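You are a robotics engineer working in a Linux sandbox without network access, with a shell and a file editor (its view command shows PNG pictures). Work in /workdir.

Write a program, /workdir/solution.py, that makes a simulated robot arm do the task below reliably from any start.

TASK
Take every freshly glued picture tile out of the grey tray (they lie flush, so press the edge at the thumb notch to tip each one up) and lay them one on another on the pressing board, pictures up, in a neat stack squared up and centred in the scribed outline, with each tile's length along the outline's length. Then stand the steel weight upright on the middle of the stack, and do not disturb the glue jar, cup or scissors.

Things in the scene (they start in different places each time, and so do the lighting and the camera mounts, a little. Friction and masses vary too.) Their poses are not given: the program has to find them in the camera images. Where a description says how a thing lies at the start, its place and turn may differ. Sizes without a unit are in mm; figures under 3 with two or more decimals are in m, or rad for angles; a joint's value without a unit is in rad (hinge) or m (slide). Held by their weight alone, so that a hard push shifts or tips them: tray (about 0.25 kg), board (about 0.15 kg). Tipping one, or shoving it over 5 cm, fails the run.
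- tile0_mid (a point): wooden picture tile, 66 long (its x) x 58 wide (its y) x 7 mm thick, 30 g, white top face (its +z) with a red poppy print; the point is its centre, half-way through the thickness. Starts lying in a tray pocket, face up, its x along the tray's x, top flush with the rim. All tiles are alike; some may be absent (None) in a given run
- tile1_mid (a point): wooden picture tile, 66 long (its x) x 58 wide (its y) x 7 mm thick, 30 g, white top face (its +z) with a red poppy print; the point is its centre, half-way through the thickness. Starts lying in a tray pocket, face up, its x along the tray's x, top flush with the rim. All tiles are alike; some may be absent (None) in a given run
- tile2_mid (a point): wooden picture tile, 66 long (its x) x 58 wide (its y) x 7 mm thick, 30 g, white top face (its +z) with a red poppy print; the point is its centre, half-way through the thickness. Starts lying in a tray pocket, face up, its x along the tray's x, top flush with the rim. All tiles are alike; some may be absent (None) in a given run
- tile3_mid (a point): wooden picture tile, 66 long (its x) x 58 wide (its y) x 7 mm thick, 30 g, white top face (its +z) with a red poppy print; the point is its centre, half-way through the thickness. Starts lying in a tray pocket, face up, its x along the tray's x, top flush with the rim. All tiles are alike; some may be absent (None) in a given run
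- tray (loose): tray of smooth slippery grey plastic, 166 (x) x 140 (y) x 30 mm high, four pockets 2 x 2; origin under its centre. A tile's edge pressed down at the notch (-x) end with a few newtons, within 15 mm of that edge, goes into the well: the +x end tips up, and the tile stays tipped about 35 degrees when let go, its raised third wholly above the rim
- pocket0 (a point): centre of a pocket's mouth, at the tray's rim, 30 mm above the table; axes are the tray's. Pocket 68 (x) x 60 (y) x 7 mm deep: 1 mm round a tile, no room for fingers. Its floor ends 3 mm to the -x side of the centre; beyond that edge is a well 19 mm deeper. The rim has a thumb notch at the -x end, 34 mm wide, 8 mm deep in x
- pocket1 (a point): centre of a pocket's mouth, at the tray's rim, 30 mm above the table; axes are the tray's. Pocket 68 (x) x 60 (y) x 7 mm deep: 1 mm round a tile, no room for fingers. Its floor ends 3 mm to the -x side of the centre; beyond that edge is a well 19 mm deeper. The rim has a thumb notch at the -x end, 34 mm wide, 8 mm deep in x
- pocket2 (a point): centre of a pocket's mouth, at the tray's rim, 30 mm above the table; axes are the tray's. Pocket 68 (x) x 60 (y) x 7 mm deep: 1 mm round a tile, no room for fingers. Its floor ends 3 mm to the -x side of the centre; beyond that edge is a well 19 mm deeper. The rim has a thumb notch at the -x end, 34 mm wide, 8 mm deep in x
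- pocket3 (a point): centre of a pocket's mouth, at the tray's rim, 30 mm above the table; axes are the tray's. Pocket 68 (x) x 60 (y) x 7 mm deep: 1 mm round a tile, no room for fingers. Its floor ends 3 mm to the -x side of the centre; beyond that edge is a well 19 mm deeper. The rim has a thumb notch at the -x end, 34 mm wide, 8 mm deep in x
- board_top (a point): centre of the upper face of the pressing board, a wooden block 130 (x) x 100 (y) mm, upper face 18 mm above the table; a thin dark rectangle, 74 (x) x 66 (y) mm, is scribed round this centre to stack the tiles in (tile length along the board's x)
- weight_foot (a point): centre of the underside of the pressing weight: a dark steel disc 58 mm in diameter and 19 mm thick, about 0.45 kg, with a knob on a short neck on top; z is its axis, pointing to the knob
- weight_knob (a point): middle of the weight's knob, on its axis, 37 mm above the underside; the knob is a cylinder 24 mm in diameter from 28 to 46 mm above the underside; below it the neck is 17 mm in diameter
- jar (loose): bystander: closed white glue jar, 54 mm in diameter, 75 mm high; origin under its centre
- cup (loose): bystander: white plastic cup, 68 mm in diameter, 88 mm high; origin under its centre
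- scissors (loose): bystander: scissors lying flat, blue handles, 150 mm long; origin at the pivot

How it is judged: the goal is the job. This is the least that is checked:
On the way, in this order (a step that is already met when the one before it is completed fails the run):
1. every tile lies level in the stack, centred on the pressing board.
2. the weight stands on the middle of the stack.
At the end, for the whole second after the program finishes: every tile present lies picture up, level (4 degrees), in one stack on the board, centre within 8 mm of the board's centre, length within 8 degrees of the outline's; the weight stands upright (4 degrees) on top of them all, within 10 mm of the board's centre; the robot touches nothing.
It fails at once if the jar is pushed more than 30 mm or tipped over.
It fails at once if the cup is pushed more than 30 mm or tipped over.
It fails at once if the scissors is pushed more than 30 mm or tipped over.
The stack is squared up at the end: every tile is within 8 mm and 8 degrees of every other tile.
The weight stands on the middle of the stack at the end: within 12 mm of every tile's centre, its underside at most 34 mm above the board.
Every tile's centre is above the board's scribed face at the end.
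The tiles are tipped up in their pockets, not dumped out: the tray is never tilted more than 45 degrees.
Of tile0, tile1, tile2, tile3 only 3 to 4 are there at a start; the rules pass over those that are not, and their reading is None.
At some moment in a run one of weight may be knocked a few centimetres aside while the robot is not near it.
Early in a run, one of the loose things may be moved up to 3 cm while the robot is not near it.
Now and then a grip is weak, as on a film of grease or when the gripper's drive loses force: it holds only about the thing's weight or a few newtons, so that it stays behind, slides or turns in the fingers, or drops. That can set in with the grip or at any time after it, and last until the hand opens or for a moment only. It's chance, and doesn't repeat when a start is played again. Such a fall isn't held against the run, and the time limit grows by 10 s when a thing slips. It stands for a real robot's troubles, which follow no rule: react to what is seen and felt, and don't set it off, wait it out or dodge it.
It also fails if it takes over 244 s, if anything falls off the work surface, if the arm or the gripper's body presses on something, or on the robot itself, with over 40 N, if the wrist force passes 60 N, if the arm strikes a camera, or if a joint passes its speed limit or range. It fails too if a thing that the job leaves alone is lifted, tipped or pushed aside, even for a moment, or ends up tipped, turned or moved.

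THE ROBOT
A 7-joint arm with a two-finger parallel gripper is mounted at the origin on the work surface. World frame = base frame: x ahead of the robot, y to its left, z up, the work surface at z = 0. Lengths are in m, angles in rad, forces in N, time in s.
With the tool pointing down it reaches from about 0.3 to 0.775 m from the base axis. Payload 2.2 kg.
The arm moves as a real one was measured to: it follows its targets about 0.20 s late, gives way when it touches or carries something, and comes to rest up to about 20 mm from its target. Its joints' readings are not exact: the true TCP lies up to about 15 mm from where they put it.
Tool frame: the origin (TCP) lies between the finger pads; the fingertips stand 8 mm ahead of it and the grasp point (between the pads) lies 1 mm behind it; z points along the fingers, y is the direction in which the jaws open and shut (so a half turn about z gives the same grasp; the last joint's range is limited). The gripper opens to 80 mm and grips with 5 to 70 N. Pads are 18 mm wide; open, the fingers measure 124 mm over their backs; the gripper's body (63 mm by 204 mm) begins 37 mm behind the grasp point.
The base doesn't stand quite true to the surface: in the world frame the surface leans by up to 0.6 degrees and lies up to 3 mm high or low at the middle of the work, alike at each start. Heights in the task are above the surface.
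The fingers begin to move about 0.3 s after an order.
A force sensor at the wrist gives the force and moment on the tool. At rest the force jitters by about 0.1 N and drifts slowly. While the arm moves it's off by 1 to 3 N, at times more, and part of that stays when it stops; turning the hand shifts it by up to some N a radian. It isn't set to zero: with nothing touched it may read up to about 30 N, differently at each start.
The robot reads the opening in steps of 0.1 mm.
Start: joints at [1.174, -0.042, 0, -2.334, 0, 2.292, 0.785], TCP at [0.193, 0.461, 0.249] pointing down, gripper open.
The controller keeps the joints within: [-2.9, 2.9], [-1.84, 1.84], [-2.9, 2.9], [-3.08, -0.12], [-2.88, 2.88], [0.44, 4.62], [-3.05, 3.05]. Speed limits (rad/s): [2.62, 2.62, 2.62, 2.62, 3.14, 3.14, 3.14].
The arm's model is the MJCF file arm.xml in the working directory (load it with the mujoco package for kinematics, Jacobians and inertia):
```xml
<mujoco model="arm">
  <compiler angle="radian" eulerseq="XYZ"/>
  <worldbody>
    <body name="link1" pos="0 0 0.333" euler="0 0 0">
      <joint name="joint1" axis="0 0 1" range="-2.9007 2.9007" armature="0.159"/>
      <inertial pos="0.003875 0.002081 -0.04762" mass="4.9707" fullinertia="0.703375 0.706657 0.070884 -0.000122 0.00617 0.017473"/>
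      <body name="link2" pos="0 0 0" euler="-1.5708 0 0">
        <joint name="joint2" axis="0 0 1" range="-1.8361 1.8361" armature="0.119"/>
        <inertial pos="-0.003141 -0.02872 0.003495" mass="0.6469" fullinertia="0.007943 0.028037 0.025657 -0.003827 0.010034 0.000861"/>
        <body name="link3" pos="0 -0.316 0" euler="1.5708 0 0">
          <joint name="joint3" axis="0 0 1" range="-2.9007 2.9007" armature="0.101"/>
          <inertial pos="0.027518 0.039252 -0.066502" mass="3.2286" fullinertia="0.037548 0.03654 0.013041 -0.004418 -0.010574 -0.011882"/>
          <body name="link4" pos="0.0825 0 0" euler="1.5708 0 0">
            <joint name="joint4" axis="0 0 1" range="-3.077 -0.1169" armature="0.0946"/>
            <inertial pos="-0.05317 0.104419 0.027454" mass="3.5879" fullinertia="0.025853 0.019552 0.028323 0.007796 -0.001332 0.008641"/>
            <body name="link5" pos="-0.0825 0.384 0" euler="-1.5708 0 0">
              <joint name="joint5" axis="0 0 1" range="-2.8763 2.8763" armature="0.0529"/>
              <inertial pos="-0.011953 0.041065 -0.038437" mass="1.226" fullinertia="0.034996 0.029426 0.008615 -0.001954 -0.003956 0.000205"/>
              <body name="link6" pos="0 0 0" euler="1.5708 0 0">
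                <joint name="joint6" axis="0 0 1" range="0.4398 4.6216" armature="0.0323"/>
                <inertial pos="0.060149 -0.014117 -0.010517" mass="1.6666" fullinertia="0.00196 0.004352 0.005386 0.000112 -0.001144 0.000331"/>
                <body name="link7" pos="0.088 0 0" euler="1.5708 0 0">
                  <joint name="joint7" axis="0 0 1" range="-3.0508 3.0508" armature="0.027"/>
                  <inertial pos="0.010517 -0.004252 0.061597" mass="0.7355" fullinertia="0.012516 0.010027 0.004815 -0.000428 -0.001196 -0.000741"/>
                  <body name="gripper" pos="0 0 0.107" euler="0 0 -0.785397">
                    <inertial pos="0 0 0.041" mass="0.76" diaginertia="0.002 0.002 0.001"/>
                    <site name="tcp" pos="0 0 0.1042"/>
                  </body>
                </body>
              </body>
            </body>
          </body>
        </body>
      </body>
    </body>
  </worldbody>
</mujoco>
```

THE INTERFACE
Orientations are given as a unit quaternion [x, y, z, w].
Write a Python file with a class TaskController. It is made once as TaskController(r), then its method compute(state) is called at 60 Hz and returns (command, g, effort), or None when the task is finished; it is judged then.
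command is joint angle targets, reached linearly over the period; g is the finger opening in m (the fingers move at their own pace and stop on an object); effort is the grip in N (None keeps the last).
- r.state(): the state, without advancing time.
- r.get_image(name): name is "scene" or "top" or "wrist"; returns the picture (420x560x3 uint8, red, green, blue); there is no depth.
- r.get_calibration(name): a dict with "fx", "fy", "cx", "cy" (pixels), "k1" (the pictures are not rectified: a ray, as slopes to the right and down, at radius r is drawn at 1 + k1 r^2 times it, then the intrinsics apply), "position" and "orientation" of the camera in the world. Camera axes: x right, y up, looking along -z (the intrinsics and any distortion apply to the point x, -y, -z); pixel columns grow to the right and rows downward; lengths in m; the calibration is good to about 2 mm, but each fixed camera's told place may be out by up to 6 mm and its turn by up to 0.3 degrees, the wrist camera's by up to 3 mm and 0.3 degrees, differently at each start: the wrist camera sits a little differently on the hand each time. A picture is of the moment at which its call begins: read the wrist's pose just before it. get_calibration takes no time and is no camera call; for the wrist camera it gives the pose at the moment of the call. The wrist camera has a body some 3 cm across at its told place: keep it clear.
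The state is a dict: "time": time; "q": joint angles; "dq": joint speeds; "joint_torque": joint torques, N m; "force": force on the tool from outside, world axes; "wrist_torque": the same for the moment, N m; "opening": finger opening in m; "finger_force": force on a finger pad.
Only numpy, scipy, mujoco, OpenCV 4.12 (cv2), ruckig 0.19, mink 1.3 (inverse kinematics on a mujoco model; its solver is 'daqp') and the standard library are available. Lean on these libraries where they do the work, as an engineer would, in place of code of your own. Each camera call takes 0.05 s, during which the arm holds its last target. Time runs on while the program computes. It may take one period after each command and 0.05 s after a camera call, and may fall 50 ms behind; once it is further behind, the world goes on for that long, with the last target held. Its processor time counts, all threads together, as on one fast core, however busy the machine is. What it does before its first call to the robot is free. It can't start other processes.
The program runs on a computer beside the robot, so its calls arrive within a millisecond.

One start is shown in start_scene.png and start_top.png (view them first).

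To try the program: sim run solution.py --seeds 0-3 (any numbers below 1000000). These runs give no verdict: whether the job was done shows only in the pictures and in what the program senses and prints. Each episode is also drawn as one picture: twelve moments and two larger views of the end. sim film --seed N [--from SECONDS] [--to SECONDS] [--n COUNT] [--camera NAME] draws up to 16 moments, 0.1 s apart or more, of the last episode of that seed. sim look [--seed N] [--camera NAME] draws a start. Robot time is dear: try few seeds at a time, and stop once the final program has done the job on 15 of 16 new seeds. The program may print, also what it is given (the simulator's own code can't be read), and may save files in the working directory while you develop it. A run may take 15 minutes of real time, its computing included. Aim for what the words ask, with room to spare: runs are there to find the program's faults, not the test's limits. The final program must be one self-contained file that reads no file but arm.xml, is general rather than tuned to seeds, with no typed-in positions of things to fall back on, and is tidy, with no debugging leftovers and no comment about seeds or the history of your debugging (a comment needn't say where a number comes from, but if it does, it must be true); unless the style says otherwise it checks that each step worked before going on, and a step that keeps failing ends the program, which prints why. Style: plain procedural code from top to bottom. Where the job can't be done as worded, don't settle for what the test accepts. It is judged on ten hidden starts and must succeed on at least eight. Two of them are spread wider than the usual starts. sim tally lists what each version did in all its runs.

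View /workdir/start_scene.png

View /workdir/start_top.png

```bash
cd /workdir; ls -la; sim --help; sim run --help; sim film --help; sim look --help; nproc; python -V
```

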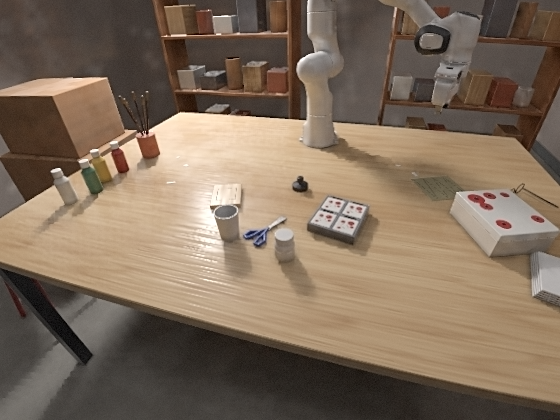

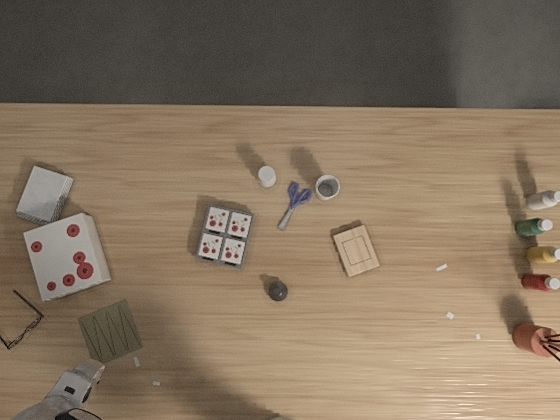

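```text
total 640
drwxr-xr-x  3 agent agent   4096 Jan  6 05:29 .
drwxr-xr-x 23 root  root    4096 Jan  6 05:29 ..
-rw-r--r--  1 agent agent   2539 Jan  1  1970 arm.xml
drwxr-xr-x  2 agent agent   4096 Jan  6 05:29 pics
-rw-r--r--  1 agent agent 321929 Jan  1  1970 start_scene.png
-rw-r--r--  1 agent agent 314449 Jan  1  1970 start_top.png
usage: sim [-h] {run,look,film,tally} ...

positional arguments:
  {run,look,film,tally}

options:
  -h, --help            show this help message and exit
usage: sim run [-h] [--seeds SEEDS] [--film] program

positional arguments:
  program

options:
  -h, --help     show this help message and exit
  --seeds SEEDS
  --film
usage: sim film [-h] [--seed SEED] [--from START] [--to STOP] [--n N]
                [--camera CAMERA]

options:
  -h, --help       show this help message and exit
  --seed SEED
  --from START
  --to STOP
  --n N
  --camera CAMERA
usage: sim look [-h] [--seed SEED] [--camera CAMERA]

options:
  -h, --help       show this help message and exit
  --seed SEED
  --camera CAMERA
4
Python 3.13.15
```

```bash
cd /workdir; ls pics; for s in 1 2 3 4 5 6 7 8; do sim look --seed $s --camera top; done; sim look --seed 1 --camera wrist; ls pics; sim tally
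```

```text
picture: /workdir/pics/look_1.png
picture: /workdir/pics/look_2.png
picture: /workdir/pics/look_3.png
picture: /workdir/pics/look_4.png
picture: /workdir/pics/look_5.png
picture: /workdir/pics/look_6.png
picture: /workdir/pics/look_7.png
picture: /workdir/pics/look_8.png
picture: /workdir/pics/look_9.png
look_1.png
look_2.png
look_3.png
look_4.png
look_5.png
look_6.png
look_7.png
look_8.png
look_9.png
no runs yet
```

```bash
cd /workdir; python -c "
import cv2,numpy as np
ims=[cv2.imread(f'pics/look_{i}.png') for i in range(1,10)]
print([i.shape for i in ims])
cv2.imwrite('m.png',np.vstack([np.hstack(ims[i*3:i*3+3]) for i in range(3)]))
"
```

View /workdir/m.png

```text
[(420, 560, 3), (420, 560, 3), (420, 560, 3), (420, 560, 3), (420, 560, 3), (420, 560, 3), (420, 560, 3), (420, 560, 3), (420, 560, 3)]
```

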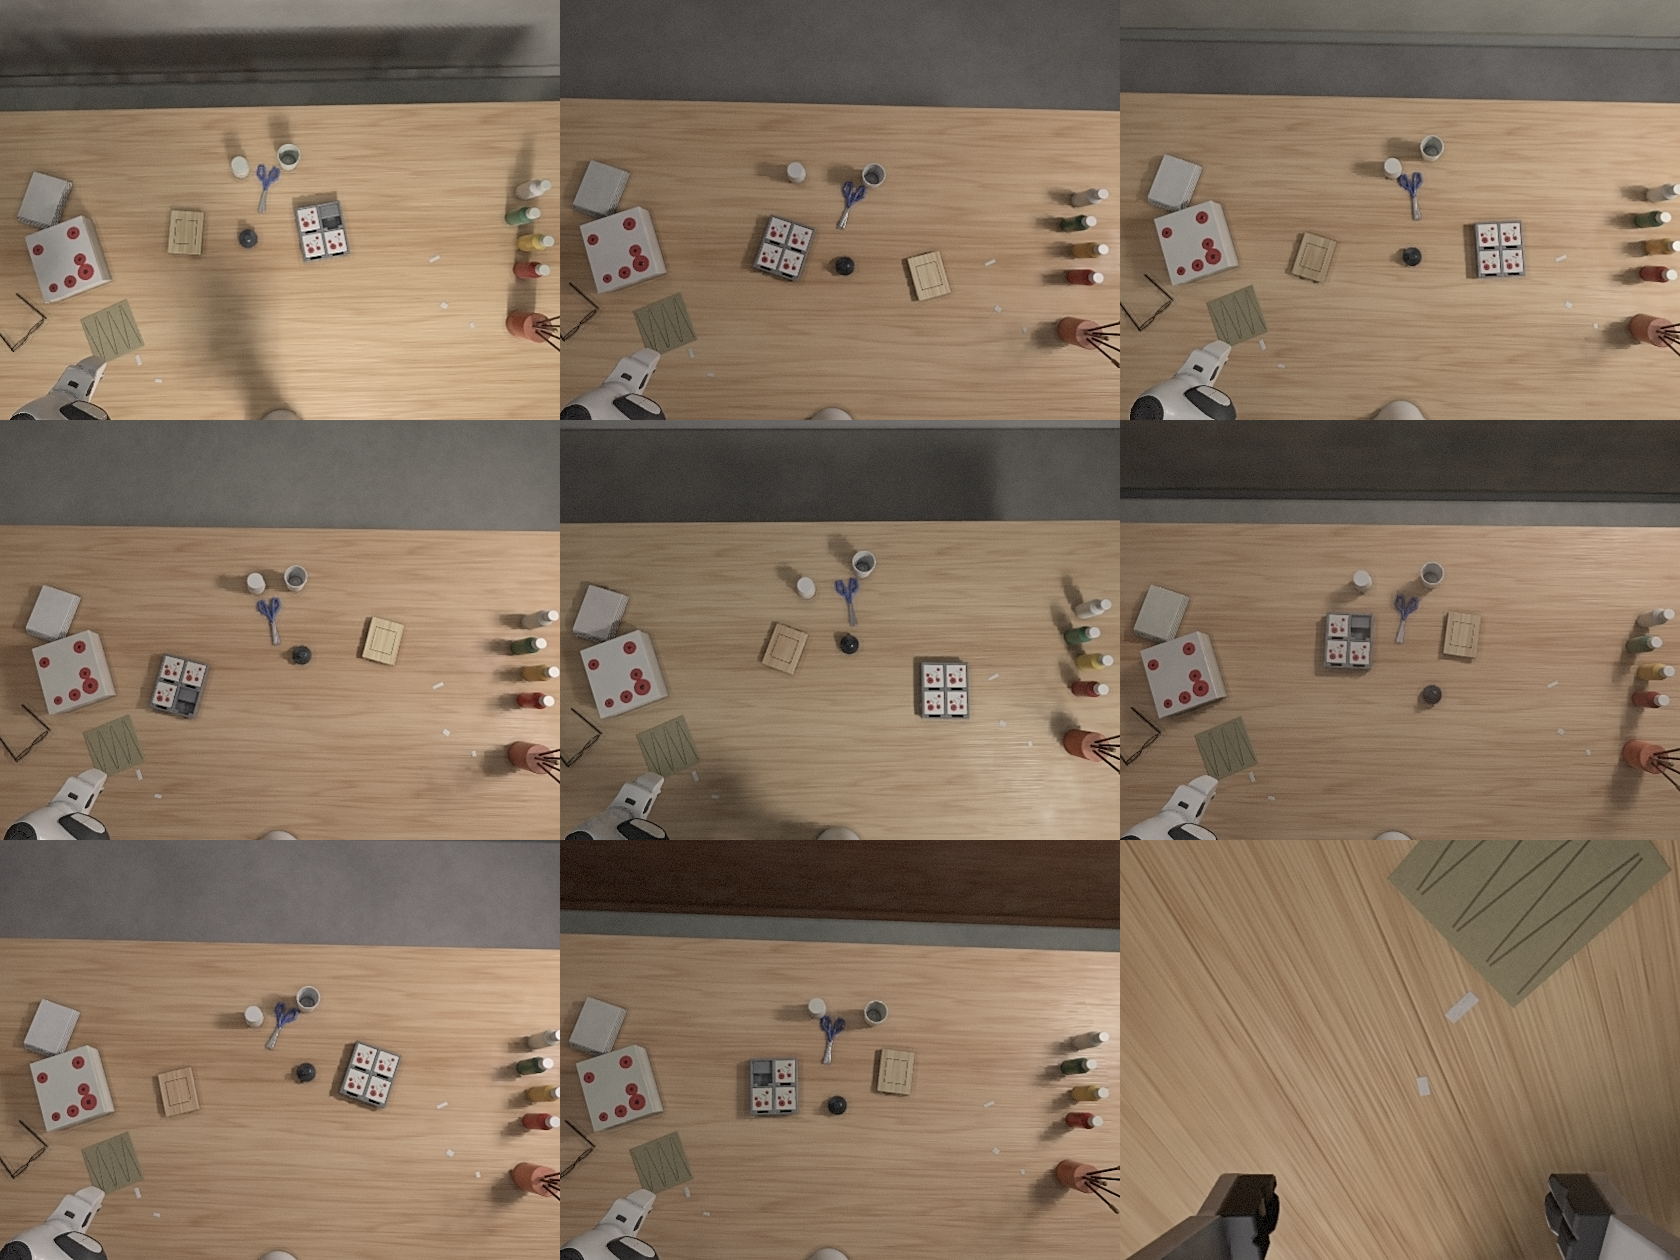

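```bash
mkdir -p /workdir/dev && cd /workdir && cat > dev/ex1.py <<'E'
import numpy as np, mujoco, cv2, pickle
from scipy.spatial.transform import Rotation as Rot
M=mujoco.MjModel.from_xml_path('arm.xml'); D=mujoco.MjData(M)
def fk(q):
    D.qpos[:]=q; mujoco.mj_kinematics(M,D); mujoco.mj_comPos(M,D)
    return D.site_xpos[0].copy(), D.site_xmat[0].reshape(3,3).copy()
def ik(p,R,q):
    q=q.copy()
    for i in range(30):
        p0,R0=fk(q); J=np.zeros((6,7)); mujoco.mj_jacSite(M,D,J[:3],J[3:],0)
        e=np.r_[p-p0,Rot.from_matrix(R@R0.T).as_rotvec()]
        if np.abs(e).max()<1e-6: break
        J[:,2]=0
        q+=np.linalg.lstsq(J,e,rcond=None)[0]
    return q
def down(yaw,pitch=0): return Rot.from_euler('ZYX',[yaw,pitch,np.pi]).as_matrix()
class TaskController:
    def __init__(s,r):
        s.r=r; s.log=[]; s.shots=[]; s.g=0.08; s.gen=s.run(); s.q=np.array(r.state()['q'])
    def compute(s,st):
        s.st=st
        try: next(s.gen)
        except StopIteration:
            pickle.dump((s.log,s.shots),open('dev/ex1.pkl','wb')); return None
        s.log.append(dict(st,cmd=s.q.copy()))
        return s.q,s.g,20
    def shot(s,n):
        st=s.r.state(); c=s.r.get_calibration(n); im=s.r.get_image(n); s.shots.append((n,st,c,im)); return c
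    def wait(s,t):
        for i in range(int(t*60)): yield
    def move(s,p,R,T):
        p0,R0=fk(s.q); w=Rot.from_matrix(R@R0.T).as_rotvec(); n=int(T*60)
        for i in range(1,n+1):
            u=i/n; u=u**3*(10-15*u+6*u*u)
            s.q=ik(p0+(np.array(p)-p0)*u,Rot.from_rotvec(w*u).as_matrix()@R0,s.q); yield
    def run(s):
        print(s.st); print(fk(s.q))
        c=s.shot('top'); print(c); print(s.shot('scene')); print(s.shot('wrist'))
        def w(u,v,z):
            d=Rot.from_quat(c['orientation']).apply([(u-c['cx'])/c['fx'],-(v-c['cy'])/c['fy'],-1]); p=np.array(c['position']); return p+d*(z-p[2])/d[2]
        tray,board,wt=w(321,229,.03),w(186,232,.018),w(248,238,.03); print(tray,board,wt)
        for P,T in((board,3),(wt,2),(tray,2)):
            yield from s.move(P+[-.03,0,.17],down(0),T); yield from s.wait(1); s.shot('wrist')
            yield from s.move(P+[-.03,0,.08],down(0),1.2); yield from s.wait(1); s.shot('wrist')
        P=tray+[-.03,0,.08]
        yield from s.move(P,down(0,-.6),1.5); yield from s.wait(1); s.shot('wrist')
        yield from s.move(P,down(0),1.5); yield from s.wait(1); s.shot('wrist')
        for g in (0.058,0.024,0):
            s.g=g; yield from s.wait(1.2); s.shot('wrist')
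        for d in np.eye(3):
            yield from s.move(P+d*.02,down(0),2); yield from s.wait(.7)
            yield from s.move(P,down(0),.5); yield from s.wait(1)
        s.shot('top'); s.shot('scene')
E
time sim run dev/ex1.py --seeds 1
```

```text
seed 1: ran (39.9 s)
  peaks (forces smoothed over 0.04 s; joint_speed as a share of its limit): {'wrist_N': 1.45, 'joint_speed': 0.79}
  printed:
    {'time': 0.0, 'q': array([ 1.17390026e+00, -3.68828099e-02,  1.00484661e-04, -2.33786293e+00,
            5.01614552e-07,  2.29200384e+00,  7.85398983e-01]), 'dq': array([-1.26616260e-03, -8.50811475e-05,  1.77829212e-03,  1.53179985e-03,
            1.15088212e-03,  1.09818959e-03,  5.65337896e-04]), 'joint_torque': array([  0.04777126, -27.74550886,   0.1198059 ,  21.74155975,
             0.51140814,   2.61998891,   0.05100809]), 'force': array([  2.18992692, -13.30775142,  -6.1211296 ]), 'wrist_torque': array([-0.14742589,  0.04323003, -0.16594821]), 'finger_force': 0.0, 'opening': 0.08051799999999999}
    (array([0.19246433, 0.45932734, 0.24518209]), array([[ 3.86451264e-01,  9.22303291e-01, -3.47266713e-03],
           [ 9.22266149e-01, -3.86466867e-01, -8.27719239e-03],
           [-8.97615257e-03, -3.99187811e-06, -9.99959714e-01]]))
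    {'fx': 438.0866519515271, 'fy': 438.0866519515271, 'cx': 278.11203741421315, 'cy': 208.83222232034126, 'k1': -0.002380248781921851, 'position': array([0.46055816, 0.00756293, 1.34632053]), 'orientation': array([-0.05116424,  0.05170562,  0.71226454, -0.69813177])}
    {'fx': 287.1198726223812, 'fy': 287.1198726223812, 'cx': 283.21646154115825, 'cy': 208.15154694959932, 'k1': -0.0515239977900666, 'position': array([1.27154901, 0.1803316 , 0.53094064]), 'orientation': array([0.27262922, 0.35267021, 0.71073498, 0.54419925])}
    {'fx': 392.15316020721895, 'fy': 392.15316020721895, 'cx': 275.7538689735922, 'cy': 201.9817384894631, 'k1': 0.016774778683234546, 'position': array([0.21953965, 0.54088013, 0.32750956]), 'orientation': array([-0.19631272,  0.03944356, -0.19319287,  0.96051134])}
    [ 0.58950334 -0.12349384  0.03      ] [0.58975816 0.28610122 0.018     ] [0.56674532 0.09693246 0.03      ]
seed 1 drawn, picture: /workdir/pics/film_1_1.png
1 run

real	0m19.455s
user	0m0.027s
sys	0m0.004s
```

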